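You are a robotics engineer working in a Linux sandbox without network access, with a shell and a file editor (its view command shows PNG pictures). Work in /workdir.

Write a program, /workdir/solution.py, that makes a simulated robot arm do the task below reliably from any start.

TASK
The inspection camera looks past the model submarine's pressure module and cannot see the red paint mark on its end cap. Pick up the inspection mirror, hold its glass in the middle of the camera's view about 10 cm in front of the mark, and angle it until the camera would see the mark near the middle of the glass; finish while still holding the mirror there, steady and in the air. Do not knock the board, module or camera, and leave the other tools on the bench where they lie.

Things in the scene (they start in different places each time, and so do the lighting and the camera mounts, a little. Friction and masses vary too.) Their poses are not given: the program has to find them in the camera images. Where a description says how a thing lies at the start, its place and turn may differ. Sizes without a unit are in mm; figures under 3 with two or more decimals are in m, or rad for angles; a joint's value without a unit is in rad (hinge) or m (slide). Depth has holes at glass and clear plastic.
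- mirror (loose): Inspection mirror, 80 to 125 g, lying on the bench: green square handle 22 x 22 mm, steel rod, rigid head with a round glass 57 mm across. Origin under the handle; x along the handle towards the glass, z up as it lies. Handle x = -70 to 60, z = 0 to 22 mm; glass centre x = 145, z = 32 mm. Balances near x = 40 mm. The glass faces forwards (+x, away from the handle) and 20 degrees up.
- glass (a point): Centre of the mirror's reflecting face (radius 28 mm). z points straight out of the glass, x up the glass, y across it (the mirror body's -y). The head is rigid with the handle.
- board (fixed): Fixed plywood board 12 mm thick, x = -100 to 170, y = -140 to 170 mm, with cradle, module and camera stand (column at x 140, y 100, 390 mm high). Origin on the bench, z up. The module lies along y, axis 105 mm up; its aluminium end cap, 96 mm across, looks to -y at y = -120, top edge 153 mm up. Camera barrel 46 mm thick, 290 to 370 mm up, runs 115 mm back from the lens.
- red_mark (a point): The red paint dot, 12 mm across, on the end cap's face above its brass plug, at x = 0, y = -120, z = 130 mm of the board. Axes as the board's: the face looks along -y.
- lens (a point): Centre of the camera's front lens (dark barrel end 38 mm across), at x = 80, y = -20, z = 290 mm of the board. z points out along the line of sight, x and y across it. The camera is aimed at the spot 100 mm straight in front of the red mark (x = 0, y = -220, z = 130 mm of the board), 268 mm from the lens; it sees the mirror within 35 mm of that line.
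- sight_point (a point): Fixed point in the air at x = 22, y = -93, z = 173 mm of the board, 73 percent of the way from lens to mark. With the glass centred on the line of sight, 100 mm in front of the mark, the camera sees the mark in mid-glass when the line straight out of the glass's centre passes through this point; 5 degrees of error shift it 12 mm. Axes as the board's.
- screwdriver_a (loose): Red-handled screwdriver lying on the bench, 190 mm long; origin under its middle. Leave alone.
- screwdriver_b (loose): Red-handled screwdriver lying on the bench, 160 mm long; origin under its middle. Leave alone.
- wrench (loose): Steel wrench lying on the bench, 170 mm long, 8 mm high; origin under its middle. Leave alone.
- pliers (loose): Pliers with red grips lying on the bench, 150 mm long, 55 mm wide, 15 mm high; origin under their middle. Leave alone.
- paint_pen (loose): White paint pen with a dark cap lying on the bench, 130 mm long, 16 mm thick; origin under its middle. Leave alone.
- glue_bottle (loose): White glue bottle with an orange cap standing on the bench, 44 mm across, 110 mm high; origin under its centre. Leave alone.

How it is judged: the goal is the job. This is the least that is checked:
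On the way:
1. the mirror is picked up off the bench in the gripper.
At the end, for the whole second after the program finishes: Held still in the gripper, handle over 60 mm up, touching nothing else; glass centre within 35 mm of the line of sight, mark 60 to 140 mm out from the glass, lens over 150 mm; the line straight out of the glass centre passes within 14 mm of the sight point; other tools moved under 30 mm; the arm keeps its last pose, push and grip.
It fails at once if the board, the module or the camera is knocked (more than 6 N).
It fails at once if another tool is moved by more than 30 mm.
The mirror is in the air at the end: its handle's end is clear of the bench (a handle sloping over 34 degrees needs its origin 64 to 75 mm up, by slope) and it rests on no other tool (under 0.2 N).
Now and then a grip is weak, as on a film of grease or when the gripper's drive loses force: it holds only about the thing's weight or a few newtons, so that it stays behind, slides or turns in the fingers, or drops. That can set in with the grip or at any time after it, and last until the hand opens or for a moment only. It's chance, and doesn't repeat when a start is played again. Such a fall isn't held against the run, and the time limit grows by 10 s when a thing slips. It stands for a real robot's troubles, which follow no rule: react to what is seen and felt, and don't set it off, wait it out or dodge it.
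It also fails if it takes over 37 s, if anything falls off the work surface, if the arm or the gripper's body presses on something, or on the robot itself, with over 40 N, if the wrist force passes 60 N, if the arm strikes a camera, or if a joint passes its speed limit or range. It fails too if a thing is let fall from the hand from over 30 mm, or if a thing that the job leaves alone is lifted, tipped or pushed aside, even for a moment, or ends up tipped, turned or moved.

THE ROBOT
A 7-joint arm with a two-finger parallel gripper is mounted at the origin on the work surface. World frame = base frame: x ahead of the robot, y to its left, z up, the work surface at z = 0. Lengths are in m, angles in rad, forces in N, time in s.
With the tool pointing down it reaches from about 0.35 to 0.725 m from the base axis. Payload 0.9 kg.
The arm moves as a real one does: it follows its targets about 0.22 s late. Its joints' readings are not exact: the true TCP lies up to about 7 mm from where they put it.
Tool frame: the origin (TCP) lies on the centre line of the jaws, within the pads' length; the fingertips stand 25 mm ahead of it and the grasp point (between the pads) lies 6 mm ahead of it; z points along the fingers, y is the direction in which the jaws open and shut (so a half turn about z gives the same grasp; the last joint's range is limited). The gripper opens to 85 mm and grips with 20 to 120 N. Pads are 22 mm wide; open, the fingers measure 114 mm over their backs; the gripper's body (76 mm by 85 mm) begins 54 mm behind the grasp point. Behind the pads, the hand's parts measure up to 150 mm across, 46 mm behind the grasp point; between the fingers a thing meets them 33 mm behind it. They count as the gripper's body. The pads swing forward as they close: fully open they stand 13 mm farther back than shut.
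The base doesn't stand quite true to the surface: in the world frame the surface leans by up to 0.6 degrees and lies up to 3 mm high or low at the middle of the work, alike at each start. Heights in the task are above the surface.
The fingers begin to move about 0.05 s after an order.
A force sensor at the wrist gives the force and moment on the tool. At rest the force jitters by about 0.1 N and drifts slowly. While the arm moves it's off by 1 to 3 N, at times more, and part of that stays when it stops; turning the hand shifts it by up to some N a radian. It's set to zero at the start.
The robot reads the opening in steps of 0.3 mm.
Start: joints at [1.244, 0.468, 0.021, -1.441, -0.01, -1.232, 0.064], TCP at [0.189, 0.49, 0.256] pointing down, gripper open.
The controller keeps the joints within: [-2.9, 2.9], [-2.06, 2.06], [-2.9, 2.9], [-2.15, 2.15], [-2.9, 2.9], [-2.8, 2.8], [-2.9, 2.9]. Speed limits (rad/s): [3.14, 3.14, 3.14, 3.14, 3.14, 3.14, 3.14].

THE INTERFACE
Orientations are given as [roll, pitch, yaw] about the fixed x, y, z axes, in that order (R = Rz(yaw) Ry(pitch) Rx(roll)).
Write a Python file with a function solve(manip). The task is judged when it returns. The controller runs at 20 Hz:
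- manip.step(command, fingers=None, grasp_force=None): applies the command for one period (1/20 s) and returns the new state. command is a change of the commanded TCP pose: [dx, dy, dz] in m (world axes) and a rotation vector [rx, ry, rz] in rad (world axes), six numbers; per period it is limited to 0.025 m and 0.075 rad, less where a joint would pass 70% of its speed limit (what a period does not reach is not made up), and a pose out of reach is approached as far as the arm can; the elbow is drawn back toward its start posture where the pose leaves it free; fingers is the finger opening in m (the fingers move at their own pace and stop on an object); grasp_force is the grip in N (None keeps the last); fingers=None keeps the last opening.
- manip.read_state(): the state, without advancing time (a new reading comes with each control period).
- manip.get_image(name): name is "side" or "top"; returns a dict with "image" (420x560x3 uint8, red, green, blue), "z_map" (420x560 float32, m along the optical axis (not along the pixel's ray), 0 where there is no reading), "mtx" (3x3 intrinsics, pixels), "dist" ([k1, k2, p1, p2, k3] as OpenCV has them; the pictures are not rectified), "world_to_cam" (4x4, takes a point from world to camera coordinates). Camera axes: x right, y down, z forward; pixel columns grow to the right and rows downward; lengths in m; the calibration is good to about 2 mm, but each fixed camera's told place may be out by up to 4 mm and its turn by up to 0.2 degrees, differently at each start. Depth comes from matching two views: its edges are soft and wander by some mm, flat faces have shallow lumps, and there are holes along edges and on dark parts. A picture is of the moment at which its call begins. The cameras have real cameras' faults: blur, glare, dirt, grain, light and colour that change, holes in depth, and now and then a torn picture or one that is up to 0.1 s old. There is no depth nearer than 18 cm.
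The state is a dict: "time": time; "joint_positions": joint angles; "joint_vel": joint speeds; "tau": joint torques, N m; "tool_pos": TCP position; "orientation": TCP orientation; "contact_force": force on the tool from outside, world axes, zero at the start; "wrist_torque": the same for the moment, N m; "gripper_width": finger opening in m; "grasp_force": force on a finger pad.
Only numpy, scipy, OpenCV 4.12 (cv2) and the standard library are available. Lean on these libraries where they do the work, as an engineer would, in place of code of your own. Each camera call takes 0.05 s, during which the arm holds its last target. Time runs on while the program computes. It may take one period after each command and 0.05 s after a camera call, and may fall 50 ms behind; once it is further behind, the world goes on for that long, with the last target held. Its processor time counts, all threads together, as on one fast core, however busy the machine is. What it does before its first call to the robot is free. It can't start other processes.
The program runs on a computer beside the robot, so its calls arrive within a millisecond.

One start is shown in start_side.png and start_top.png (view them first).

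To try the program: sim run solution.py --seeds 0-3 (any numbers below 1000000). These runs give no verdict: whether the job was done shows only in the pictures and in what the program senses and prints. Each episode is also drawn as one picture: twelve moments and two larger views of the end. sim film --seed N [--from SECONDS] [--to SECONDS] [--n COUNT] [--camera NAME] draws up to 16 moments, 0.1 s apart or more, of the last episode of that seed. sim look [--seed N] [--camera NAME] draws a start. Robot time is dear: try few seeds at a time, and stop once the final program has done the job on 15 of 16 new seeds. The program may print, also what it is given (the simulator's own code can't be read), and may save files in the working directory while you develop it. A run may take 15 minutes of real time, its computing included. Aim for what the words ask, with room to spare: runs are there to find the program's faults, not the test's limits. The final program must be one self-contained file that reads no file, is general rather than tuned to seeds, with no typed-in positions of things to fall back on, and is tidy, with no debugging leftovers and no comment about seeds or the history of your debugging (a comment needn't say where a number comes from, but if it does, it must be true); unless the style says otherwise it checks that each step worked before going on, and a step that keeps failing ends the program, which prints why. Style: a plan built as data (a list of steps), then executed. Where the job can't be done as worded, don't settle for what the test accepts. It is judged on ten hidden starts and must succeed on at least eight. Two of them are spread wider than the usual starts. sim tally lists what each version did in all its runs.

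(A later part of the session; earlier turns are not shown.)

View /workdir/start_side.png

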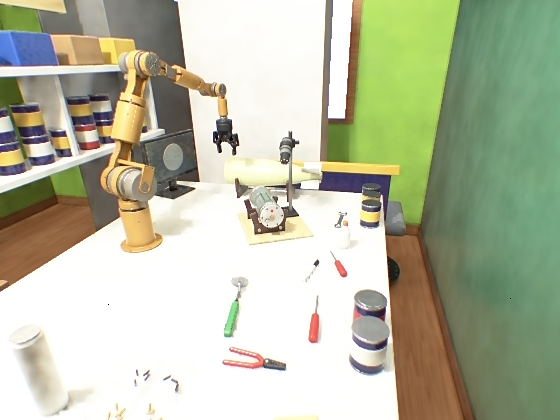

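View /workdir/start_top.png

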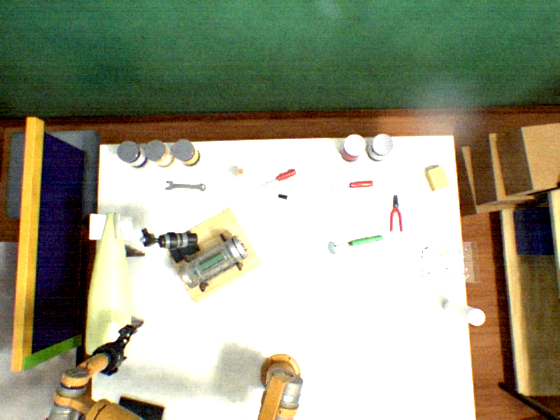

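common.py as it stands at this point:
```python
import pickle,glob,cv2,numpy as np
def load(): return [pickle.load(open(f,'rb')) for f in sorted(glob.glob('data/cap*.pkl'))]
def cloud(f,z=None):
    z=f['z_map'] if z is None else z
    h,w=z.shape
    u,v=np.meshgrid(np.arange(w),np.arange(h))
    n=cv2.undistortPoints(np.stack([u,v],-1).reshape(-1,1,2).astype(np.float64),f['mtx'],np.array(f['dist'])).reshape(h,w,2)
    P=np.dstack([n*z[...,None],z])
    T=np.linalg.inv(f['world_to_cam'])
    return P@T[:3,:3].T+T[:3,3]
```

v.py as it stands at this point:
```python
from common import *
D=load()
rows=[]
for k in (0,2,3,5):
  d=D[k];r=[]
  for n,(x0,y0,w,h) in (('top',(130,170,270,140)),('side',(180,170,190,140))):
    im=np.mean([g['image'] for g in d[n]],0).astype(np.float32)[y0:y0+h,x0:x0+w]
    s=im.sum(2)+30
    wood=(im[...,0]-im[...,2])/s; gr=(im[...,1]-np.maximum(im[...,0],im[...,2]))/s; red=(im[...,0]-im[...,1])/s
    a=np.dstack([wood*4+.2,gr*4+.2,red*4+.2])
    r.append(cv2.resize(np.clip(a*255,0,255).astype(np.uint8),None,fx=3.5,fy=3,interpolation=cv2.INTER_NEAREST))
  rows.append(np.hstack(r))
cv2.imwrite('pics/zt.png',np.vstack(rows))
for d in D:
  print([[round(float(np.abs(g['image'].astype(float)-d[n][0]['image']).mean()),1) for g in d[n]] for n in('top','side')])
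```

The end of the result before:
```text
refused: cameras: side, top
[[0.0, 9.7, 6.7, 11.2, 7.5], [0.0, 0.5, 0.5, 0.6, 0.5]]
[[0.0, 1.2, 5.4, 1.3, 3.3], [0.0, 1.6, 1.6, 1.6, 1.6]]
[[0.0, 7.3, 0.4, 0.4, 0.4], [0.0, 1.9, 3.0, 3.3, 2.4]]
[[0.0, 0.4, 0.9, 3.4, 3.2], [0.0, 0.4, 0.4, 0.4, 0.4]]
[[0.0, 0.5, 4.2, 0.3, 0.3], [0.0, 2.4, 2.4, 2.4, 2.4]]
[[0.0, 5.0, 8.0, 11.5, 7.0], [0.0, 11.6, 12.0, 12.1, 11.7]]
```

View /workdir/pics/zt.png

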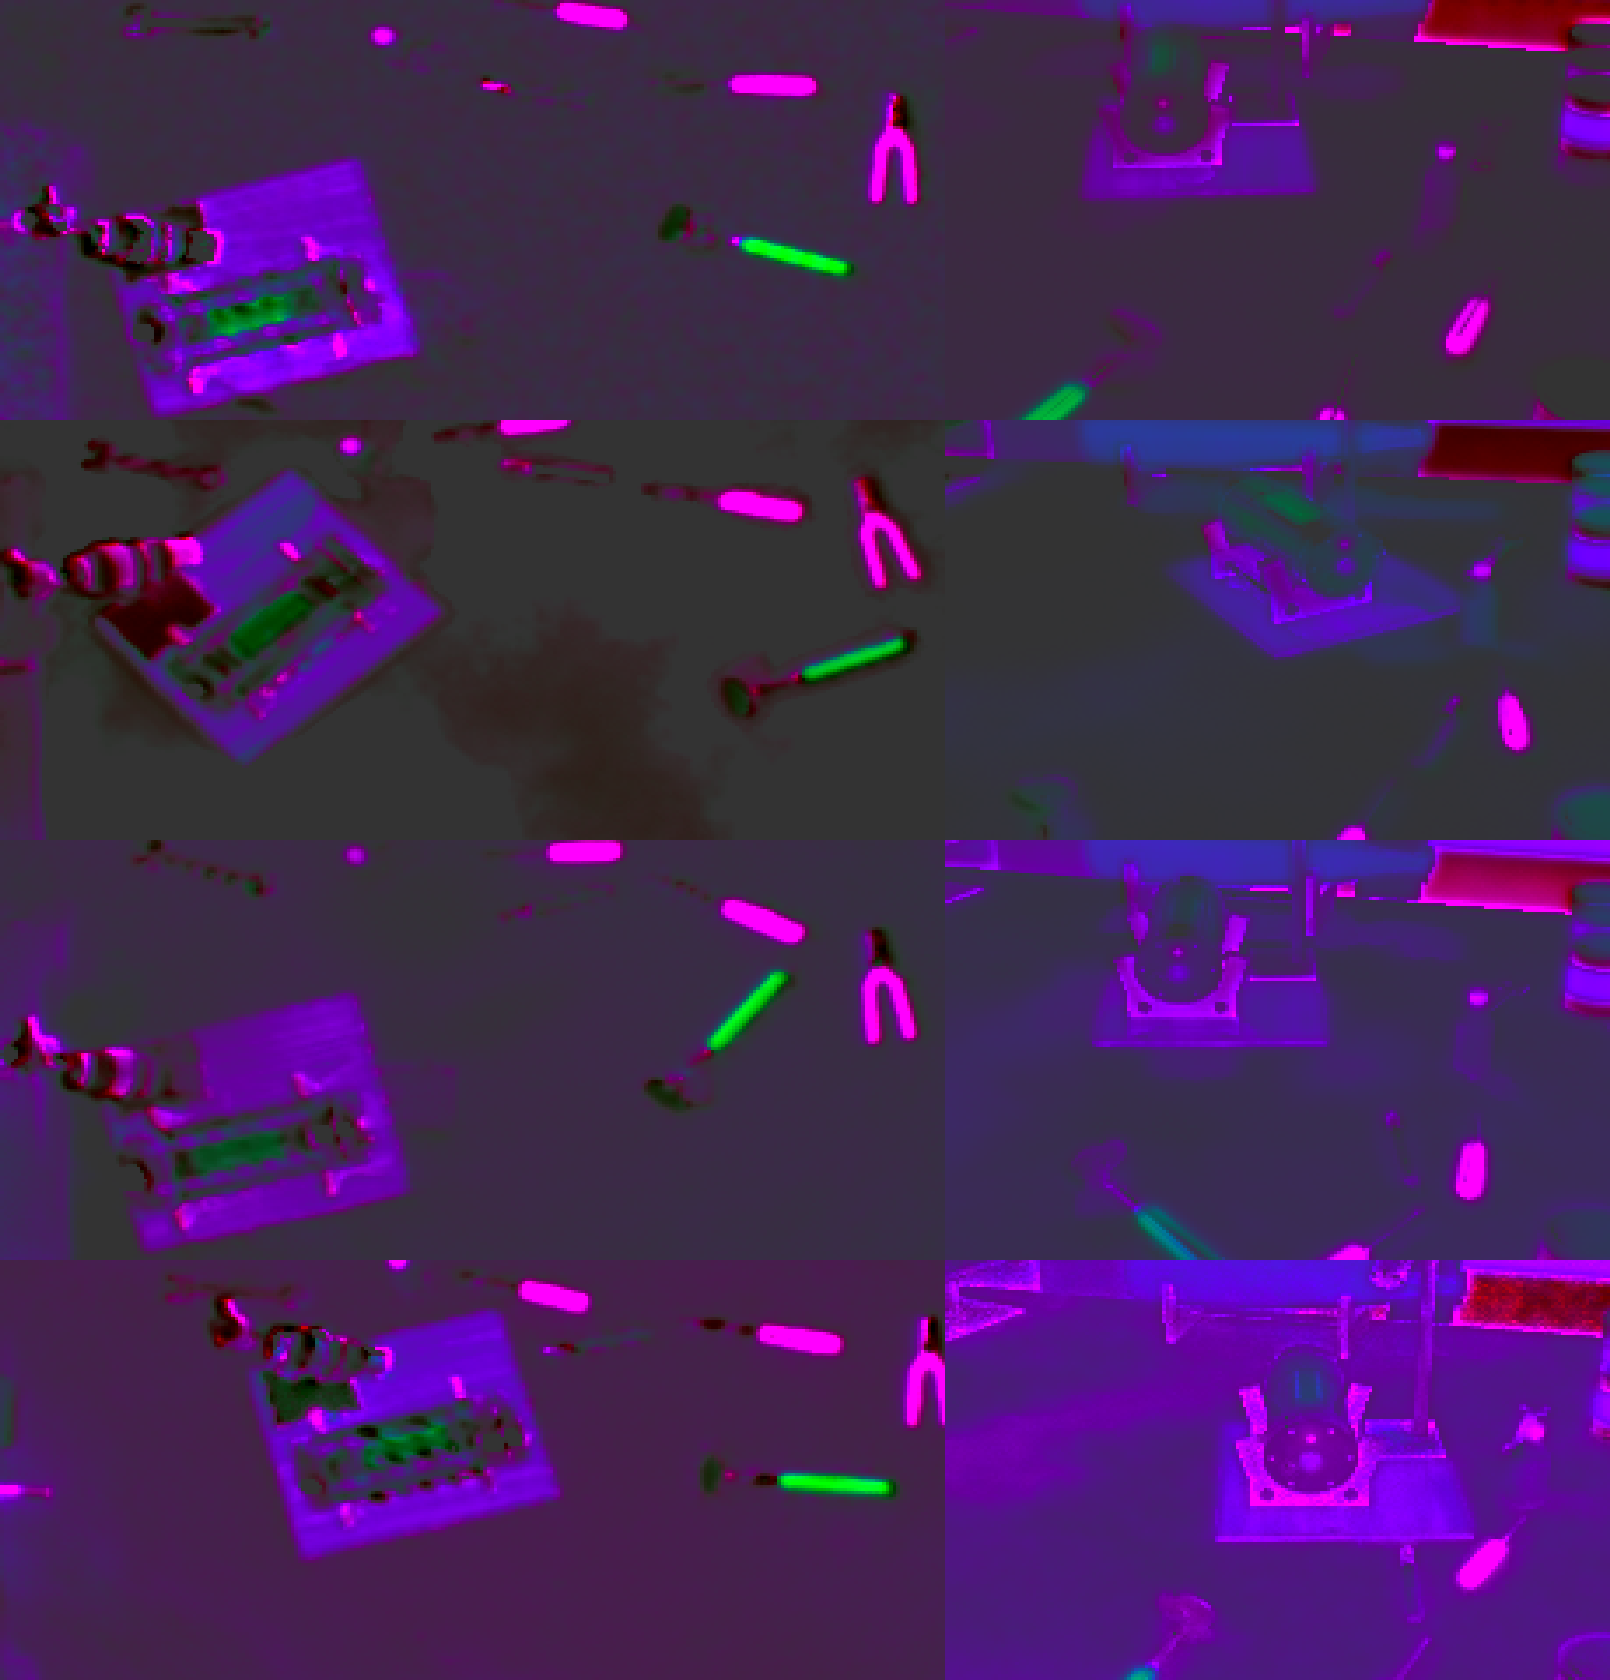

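```bash
cd /workdir; cat > v.py <<'E'
from common import *
D=load()
for d in D:
  o=[]
  for n in('top','side'):
    im=np.mean([g['image'] for g in d[n]],0).astype(np.float32)
    L=np.log(im+20); hp=cv2.GaussianBlur(L,(0,0),1)-cv2.GaussianBlur(L,(0,0),3)
    for c in(0,2):
      W=np.eye(2,3,dtype=np.float32)
      _,W=cv2.findTransformECC(hp[...,1].copy(),hp[...,c].copy(),W,cv2.MOTION_AFFINE,(3,30,1e-5),None,1)
      o+=[W[0,0]-1,W[1,1]-1,*(W@[280,210,1]-[280,210])]
  print(np.round(o,4).reshape(4,4).tolist())
rows=[]
for k in range(6):
  d=D[k];im=np.mean([g['image'] for g in d['side']],0).astype(np.uint8)[...,::-1]
  s=im.astype(float);g=(s[...,1]-np.maximum(s[...,0],s[...,2]))/(s.sum(2)+30);m=g>.06;m[:270]=0;m[:,380:]=0
  y,x=np.nonzero(m);x=int(np.median(x));y=int(np.median(y))
  a=cv2.resize(im[y-55:y+35,x-45:x+55],None,fx=6,fy=6,interpolation=cv2.INTER_CUBIC);rows.append(a)
cv2.imwrite('pics/zt.png',np.vstack([np.hstack(rows[:3]),np.hstack(rows[3:])]))
E
python3 v.py
```

View /workdir/pics/zt.png

```text
[[0.0021, 0.0022, -0.0388, 0.0851], [-0.0025, -0.0023, 0.0223, -0.1034], [0.0018, 0.0023, 0.0098, 0.0079], [-0.0015, -0.0017, 0.0109, -0.0239]]
[[0.0017, 0.003, -0.0425, -0.0444], [-0.0027, -0.003, 0.0499, -0.0549], [0.0018, 0.0022, 0.0088, 0.0262], [-0.001, -0.0016, 0.0199, -0.0076]]
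[[0.0021, 0.0025, 0.0025, -0.0577], [-0.002, -0.0023, -0.0361, -0.0582], [0.0016, 0.0023, 0.0134, 0.0311], [-0.0014, -0.0017, 0.0045, -0.0114]]
[[0.002, 0.0031, -0.0211, -0.0469], [-0.0026, -0.0009, 0.0784, -0.1676], [0.0016, 0.0022, 0.0129, 0.0092], [-0.0011, -0.0017, 0.0348, 0.0188]]
[[0.0022, 0.0028, -0.0269, -0.0525], [-0.0023, -0.0022, 0.0136, -0.0284], [0.0017, 0.0017, 0.0033, -0.0045], [-0.0013, -0.0017, 0.0062, -0.026]]
[[0.0021, 0.003, 0.0142, -0.0338], [-0.0023, -0.0034, 0.054, 0.02], [0.0016, 0.0019, -0.0002, -0.0015], [-0.0008, -0.0015, 0.0061, -0.0092]]
```

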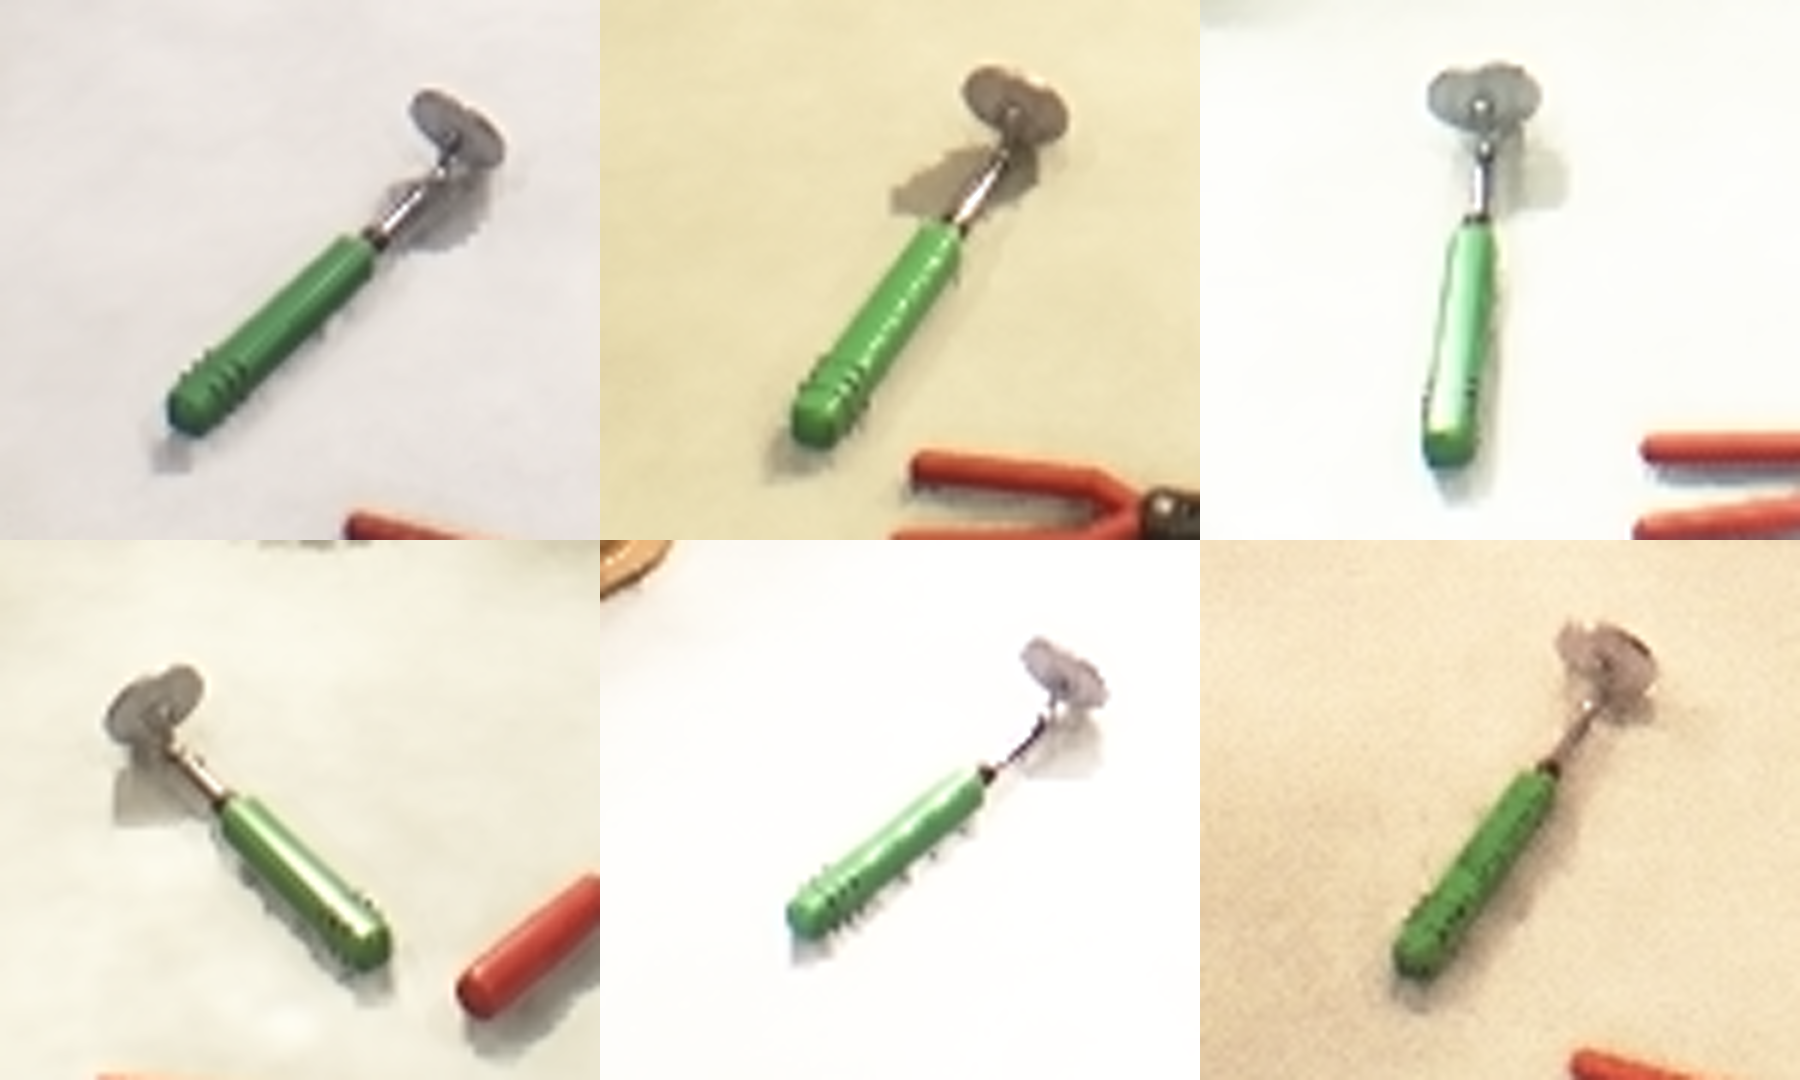

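```bash
cd /workdir; cat > p0.py <<'E'
import numpy as np, cv2
from scipy import ndimage
from scipy.optimize import least_squares
from scipy.spatial.transform import Rotation as Rot

def pose(R=np.eye(3), p=(0,0,0)):
    T=np.eye(4); T[:3,:3]=R; T[:3,3]=p; return T
def apply(T,p): return np.asarray(p,float)@T[:3,:3].T+T[:3,3]
def unit(v): return v/np.linalg.norm(v,axis=-1,keepdims=True)
def flat(x,y,yaw,z=0.): return pose(Rot.from_euler('z',yaw).as_matrix(),(x,y,z))

class Camera:
    """Calibration, corrected so that the bench is the plane z = 0."""
    def __init__(self, frames):
        f=frames[0]
        self.K,self.dist=np.asarray(f['mtx'],float),np.asarray(f['dist'],float)
        self.T=np.linalg.inv(f['world_to_cam'])
        h,w=f['z_map'].shape
        uv=np.dstack(np.meshgrid(np.arange(w),np.arange(h))).astype(np.float32)
        xy=cv2.undistortPoints(uv.reshape(-1,1,2),self.K,self.dist).reshape(h,w,2)
        self.rays=np.dstack([xy,np.ones((h,w),np.float32)])
        v=View(self,frames)
        P=v.points[::2,::2][v.valid[::2,::2]]
        P=P[(P[:,0]>.1)&(np.hypot(P[:,0],P[:,1])<.75)&(abs(P[:,2])<.03)]
        A=np.c_[P[:,:2],np.ones(len(P))]; keep=np.ones(len(P),bool)
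        for tol in(.010,.006,.005,.005):
            c=np.linalg.lstsq(A[keep],P[keep,2],rcond=None)[0]; keep=abs(A@c-P[:,2])<tol
        self.plane=c
        n=unit(np.array([-c[0],-c[1],1])); x=unit(np.array([1,0,c[0]]))
        self.bench=pose(np.c_[x,np.cross(n,x),n],(0,0,c[2]))
        self.T=np.linalg.inv(self.bench)@self.T
    def project(self,P):
        P=np.asarray(P,float)
        q=apply(np.linalg.inv(self.T),P.reshape(-1,3))
        return cv2.projectPoints(q,np.zeros(3),np.zeros(3),self.K,self.dist)[0].reshape(P.shape[:-1]+(2,))
    def ray(self,uv):
        xy=cv2.undistortPoints(np.asarray(uv,float).reshape(-1,1,2),self.K,self.dist).reshape(-1,2)
        return unit(np.c_[xy,np.ones(len(xy))]@self.T[:3,:3].T)
    def at_height(self,uv,z):
        r=self.ray(uv); o=self.T[:3,3]
        return o+r*((z-o[2])/r[:,2])[:,None]

def middle(arrs):
    a=np.stack(arrs)
    return np.sort(a,0)[len(a)//2]

class View:
    def __init__(self,cam,frames):
        self.cam=cam
        rgb=np.median(np.stack([f['image'] for f in frames]),0).astype(np.float32)
        Z=np.stack([f['z_map'] for f in frames]); n=(Z>0).sum(0)
        self.depth=Z.sum(0)/np.maximum(n,1).astype(np.float32)
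        self.valid=(2*n>len(Z))&(Z.max(0)-self.depth<.02)
        self.points=cv2.transform(cam.rays*self.depth[...,None],cam.T[:3].astype(np.float32))
        x,y,z=cv2.split(self.points)
        self.work=self.valid&(x>0)&(np.hypot(x,y)<.85)&(z>-.02)
        white=np.median(rgb[::3,::3][(self.work&(z<.006))[::3,::3]],0)
        self.rgb=rgb/white
        r,g,b=cv2.split(self.rgb); s=r+g+b+.15
        self.wood=(r-b)/s; self.green=(g-(r+b)/2-abs(r-b)/2)/s; self.red=(r-g)/s
def sample(img,uv):
    return ndimage.map_coordinates(img,[uv[...,1],uv[...,0]],order=1,mode='nearest')

BOARD=np.array([[-.1,-.14],[.17,-.14],[.17,.17],[-.1,.17]])
LENS=np.array([.08,-.02,.29]); AIM=np.array([0,-.22,.13]); MARK=np.array([0,-.12,.13]); SIGHT=np.array([.022,-.093,.173])
def coarse_board(v):
    cell=.008; n=int(.9/cell); m=2*n
    def grid(mask):
        P=v.points[mask&v.work]; g=np.zeros((m,n),np.float32)
        g[((P[:,1]+.9)/cell).astype(int),(P[:,0]/cell).astype(int)]=1
        return g
    z=v.points[...,2]
    maps=np.dstack([grid((v.wood>.045)&(z<.025)),grid((z>.27)&(z<.4)),grid((z>.12)&(z<.165))])
    k=32; best=(-1e9,)
    gx,gy=np.meshgrid(*[np.arange(-k,k+1)*cell]*2)
    back=LENS-unit(AIM-LENS)*.115
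    for yaw in np.radians(np.arange(0,360,5)):
        c,s=np.cos(yaw),np.sin(yaw); x,y=c*gx+s*gy+.035,-s*gx+c*gy+.015
        out=np.maximum(abs(x-.035)-.135,abs(y-.015)-.155)
        wood=(out<0)*1.-((abs(x)<.04)&(abs(y)<.12))-((out>0)&(out<.03))
        d=back[:2]-LENS[:2]; t=np.clip(((x-LENS[0])*d[0]+(y-LENS[1])*d[1])/(d@d),0,1.3)
        barrel=np.hypot(x-LENS[0]-t*d[0],y-LENS[1]-t*d[1])<.023
        cap=(abs(x)<.04)&(abs(y+.1)<.02)
        t=np.dstack([wood,3*barrel,2*cap]).astype(np.float32)
        r=cv2.matchTemplate(maps,t,cv2.TM_CCORR); _,sc,_,(i,j)=cv2.minMaxLoc(r)
        if sc>best[0]:
            best=(sc,(i+k+.5)*cell-(c*.035-s*.015),(j+k+.5)*cell-.9-(s*.035+c*.015),yaw)
    return best
def fine_board(v,p,dbg=None):
    p=np.array(p,float)
    pts=[];nrm=[]
    for a,b in zip(BOARD,np.roll(BOARD,-1,0)):
        t=np.linspace(.05,.95,40)[:,None]; d=unit(b-a)
        pts.append(np.c_[a+t*(b-a),np.full(40,.012)]); nrm.append(np.tile([d[1],-d[0],0],(40,1)))
    pts,nrm=np.vstack(pts),np.vstack(nrm)
    for reach in(.026,.014,.012):
        s=np.arange(-reach,reach+1e-6,.001); T=flat(*p)
        L=apply(T,pts[:,None]+s[None,:,None]*nrm[:,None]); uv=v.cam.project(L)
        w=sample(v.wood,uv); zz=sample(np.where(v.valid,v.points[...,2],0),uv)
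        hi,lo=w[:,:4].mean(1),w[:,-4:].mean(1)
        ok=(hi-lo>.03)&(zz.max(1)<.03)&(abs(lo)<.5*hi)
        off=-reach-.0005+.001*np.clip((w-lo[:,None])/np.maximum(hi-lo,1e-3)[:,None],0,1).sum(1)
        E=apply(T,pts+off[:,None]*nrm)[ok]
        def res(q): return ((apply(np.linalg.inv(flat(*q[:3])),E)-pts[ok])*nrm[ok]).sum(1)-q[3]
        r=least_squares(res,np.r_[p,0],loss='cauchy',f_scale=.001); p=r.x[:3]
    if dbg: print('  board',r.x.round(4),ok.reshape(4,-1).sum(1),np.round(np.median(abs(r.fun)),4),[np.round(np.median(res(r.x)[(np.arange(160)//40)[ok]==i]),4) for i in range(4)])
    return p
def find_mark(v,B):
    uv=v.cam.project(apply(B,MARK)); u0,v0=np.round(uv).astype(int); k=7
    red=v.rgb[...,0]-v.rgb[...,1]
    red=(red-np.maximum(v.rgb[...,1]-v.rgb[...,2],0))[v0-k:v0+k+1,u0-k:u0+k+1]
    red=cv2.GaussianBlur(red-np.median(red),(0,0),.8)
    j,i=np.unravel_index(red.argmax(),red.shape)
    gy,gx=np.indices(red.shape); w=np.maximum(red-.4*red.max(),0)*(np.hypot(gx-i,gy-j)<3.1)
    return np.array([(w*gx).sum(),(w*gy).sum()])/w.sum()+[u0-k,v0-k],red.max(),uv
def handle(v):
    m=(v.green>.05)&(v.points[...,2]<.06)&v.work
    m=cv2.morphologyEx(m.astype(np.uint8),cv2.MORPH_CLOSE,np.ones((3,3)))
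    n,lab,st,_=cv2.connectedComponentsWithStats(m)
    k=1+st[1:,4].argmax(); y,x=np.nonzero(lab==k)
    P=v.cam.at_height(np.c_[x,y],.013); c=P.mean(0); d=np.linalg.svd(P-c,full_matrices=False)[2][0]
    t=(P-c)@d; c=c+d*(t.max()+t.min())/2
    Q=v.points[v.work&(v.points[...,2]>.025)&(v.points[...,2]<.08)]
    cnt=[(np.linalg.norm((Q-(c+s*d*.148))[:,:2],axis=1)<.03).sum() for s in(1,-1)]
    if cnt[1]>cnt[0]: d=-d
    o=c+.005*d
    return np.array([o[0],o[1],np.arctan2(d[1],d[0])]),t.max()-t.min(),cnt
E
cat > v.py <<'E'
from common import *
from p0 import *
import time
D=load();rows=[]
for d in D:
  t=time.time()
  C={n:Camera(d[n]) for n in('top','side')};V={n:View(C[n],d[n]) for n in C}
  t1=time.time();b=coarse_board(V['top']);t2=time.time()
  print(np.round(b,3),t1-t,t2-t1,C['top'].plane.round(4),C['side'].plane.round(4))
  p=fine_board(V['top'],b[1:],1);ps=fine_board(V['side'],p,1)
  B=flat(*p);m,s,uv=find_mark(V['side'],B);print('  mark',(m-uv).round(2),s, (m-C['side'].project(apply(flat(*ps),MARK))).round(2))
  for n in C: print('  handle',n,handle(V[n]))
  r=[]
  for n in C:
    im=cv2.resize(np.clip(V[n].rgb[...,::-1]*220,0,255).astype(np.uint8),None,fx=4,fy=4,interpolation=cv2.INTER_CUBIC)
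    f=lambda P:np.round((C[n].project(apply(B,P))+.5)*4-.5).astype(np.int32)
    cv2.polylines(im,[f(np.c_[BOARD,[.012]*4])],True,(255,0,0))
    a=np.linspace(0,6.28,30);cv2.polylines(im,[f(np.c_[.048*np.cos(a),-.12+0*a,.105+.048*np.sin(a)])],True,(255,0,0))
    for P in(MARK,LENS,[.14,.1,.39]):cv2.circle(im,tuple(f(P)),2,(0,255,0),-1)
    c=f([.05,0,.15]);r.append(im[c[1]-260:c[1]+260,c[0]-240:c[0]+240])
  rows.append(np.hstack(r))
cv2.imwrite('pics/zt.png',np.vstack([np.hstack(rows[i:i+2]) for i in(0,2,4)]))
E
OMP_NUM_THREADS=1 python3 v.py
```

View /workdir/pics/zt.png

```text
[9.18e+02 3.82e-01 2.40e-01 2.62e-01] 0.21883368492126465 0.2455887794494629 [ 0.0106 -0.002   0.0006] [ 0.0106 -0.0003 -0.0072]
  board [ 0.3815  0.2393  0.2936 -0.0006] [40 27 12 40] 0.0008 [np.float64(0.0003), np.float64(-0.0001), np.float64(0.0014), np.float64(-0.0003)]
  board [ 0.383   0.2246  0.3059 -0.0012] [40 40  1 34] 0.0003 [np.float64(-0.0), np.float64(0.0001), np.float64(0.0005), np.float64(0.0)]
  mark [-0.69 -0.54] 0.087564774 [-0.22 -2.12]
  handle top (array([ 0.45987818, -0.34590968,  1.29670638]), np.float64(0.12796816348249507), [np.int64(61), np.int64(0)])
  handle side (array([ 0.45774298, -0.34504616,  1.30841883]), np.float64(0.13111053749178944), [np.int64(70), np.int64(0)])
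[8.99e+02 4.45e-01 2.02e-01 5.24e-01] 0.20876502990722656 0.24478387832641602 [ 0.0085 -0.0044 -0.0016] [ 0.0088 -0.0057 -0.0068]
  board [4.457e-01 1.984e-01 5.401e-01 2.000e-04] [40 24 26 40] 0.0004 [np.float64(0.0), np.float64(0.0001), np.float64(-0.0001), np.float64(0.0001)]
  board [ 4.539e-01  1.827e-01  5.465e-01 -2.000e-04] [40 32  0 40] 0.0006 [np.float64(-0.0001), np.float64(-0.0), np.float64(nan), np.float64(-0.0001)]
  mark [ 1.11 -0.34] 0.06460638 [-0.16 -2.22]
  handle top (array([ 0.50513853, -0.36608903,  1.47836799]), np.float64(0.13069640558848866), [np.int64(0), np.int64(52)])
  handle side (array([ 0.5071967 , -0.36464952,  1.49391311]), np.float64(0.14241224132457417), [np.int64(112), np.int64(0)])
[9.10e+02 5.23e-01 2.46e-01 6.98e-01] 0.1586294174194336 0.24004411697387695 [ 0.0065  0.0015 -0.0005] [ 0.0054 -0.0016 -0.0024]
  board [ 0.5224  0.2429  0.7204 -0.0011] [38 19 21 40] 0.0003 [np.float64(0.0001), np.float64(-0.0), np.float64(-0.0001), np.float64(0.0)]
  board [0.53   0.2244 0.6869 0.0016] [ 9 21  5 40] 0.0004 [np.float64(0.0014), np.float64(-0.0002), np.float64(0.0004), np.float64(-0.0)]
  mark [1.27 0.86] 0.06466997 [ 1.13 -1.45]
  handle top (array([ 0.46530651, -0.39327165,  1.89759207]), np.float64(0.12292716079094998), [np.int64(0), np.int64(66)])
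  handle side (array([ 0.47253743, -0.40252734,  1.90728794]), np.float64(0.14205139156539853), [np.int64(0), np.int64(120)])
[9.24e+02 3.90e-01 2.48e-01 2.62e-01] 0.17289447784423828 0.23726511001586914 [ 0.0073 -0.0009  0.0037] [ 0.0051 -0.      0.0001]
  board [ 3.929e-01  2.512e-01  2.505e-01 -1.000e-04] [40 26 12 40] 0.0007 [np.float64(-0.0), np.float64(-0.0001), np.float64(0.0002), np.float64(-0.0001)]
  board [0.3925 0.2311 0.267  0.0012] [40 40  1 28] 0.0007 [np.float64(-0.0), np.float64(-0.0), np.float64(-0.0053), np.float64(-0.0)]
  mark [-0.81 -0.16] 0.061252464 [ 0.43 -2.09]
  handle top (array([ 0.56303167, -0.28417178,  2.44016237]), np.float64(0.12924253128651558), [np.int64(56), np.int64(0)])
  handle side (array([ 0.54403507, -0.28310435,  2.32156036]), np.float64(0.09588557483056265), [np.int64(0), np.int64(63)])
[7.59e+02 5.39e-01 1.40e-01 4.36e-01] 0.17801904678344727 0.23007845878601074 [ 0.0073 -0.0016 -0.011 ] [ 0.0083 -0.0004 -0.0011]
  board [ 0.5376  0.1386  0.3942 -0.0025] [ 4 18  8 29] 0.0003 [np.float64(-0.0016), np.float64(-0.0002), np.float64(-0.0002), np.float64(0.0)]
  board [ 0.5392  0.1219  0.3929 -0.0008] [40 31  0 30] 0.0004 [np.float64(0.0), np.float64(-0.0002), np.float64(nan), np.float64(0.0001)]
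  mark [-0.82 -0.05] 0.12095872 [-0.27 -2.18]
  handle top (array([ 0.36216836, -0.25289   ,  1.27178733]), np.float64(0.12557708003479517), [np.int64(65), np.int64(0)])
  handle side (array([ 0.36477248, -0.26020194,  1.24654433]), np.float64(0.12884711999085757), [np.int64(59), np.int64(0)])
[9.09e+02 5.34e-01 1.04e-01 2.62e-01] 0.17106223106384277 0.22853302955627441 [ 0.0064 -0.0026 -0.0058] [ 0.0069  0.0013 -0.0021]
  board [ 5.386e-01  1.054e-01  2.911e-01 -2.000e-04] [37 21 40 40] 0.0006 [np.float64(-0.0001), np.float64(-0.0001), np.float64(0.0002), np.float64(0.0)]
  board [ 5.428e-01  8.760e-02  3.070e-01 -3.000e-04] [39 40  0 40] 0.0008 [np.float64(0.0002), np.float64(0.0002), np.float64(nan), np.float64(0.0)]
  mark [-0.42 -0.48] 0.08024282 [-0.85 -2.83]
  handle top (array([ 0.50374157, -0.3675658 ,  1.51060641]), np.float64(0.1262938384196267), [np.int64(0), np.int64(59)])
  handle side (array([ 0.50487168, -0.37253445,  1.50635127]), np.float64(0.13710060973367647), [np.int64(87), np.int64(0)])
numpy/_core/fromnumeric.py:3860: RuntimeWarning: Mean of empty slice.
  return _methods._mean(a, axis=axis, dtype=dtype,
numpy/_core/_methods.py:144: RuntimeWarning: invalid value encountered in scalar divide
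  ret = ret.dtype.type(ret / rcount)
```

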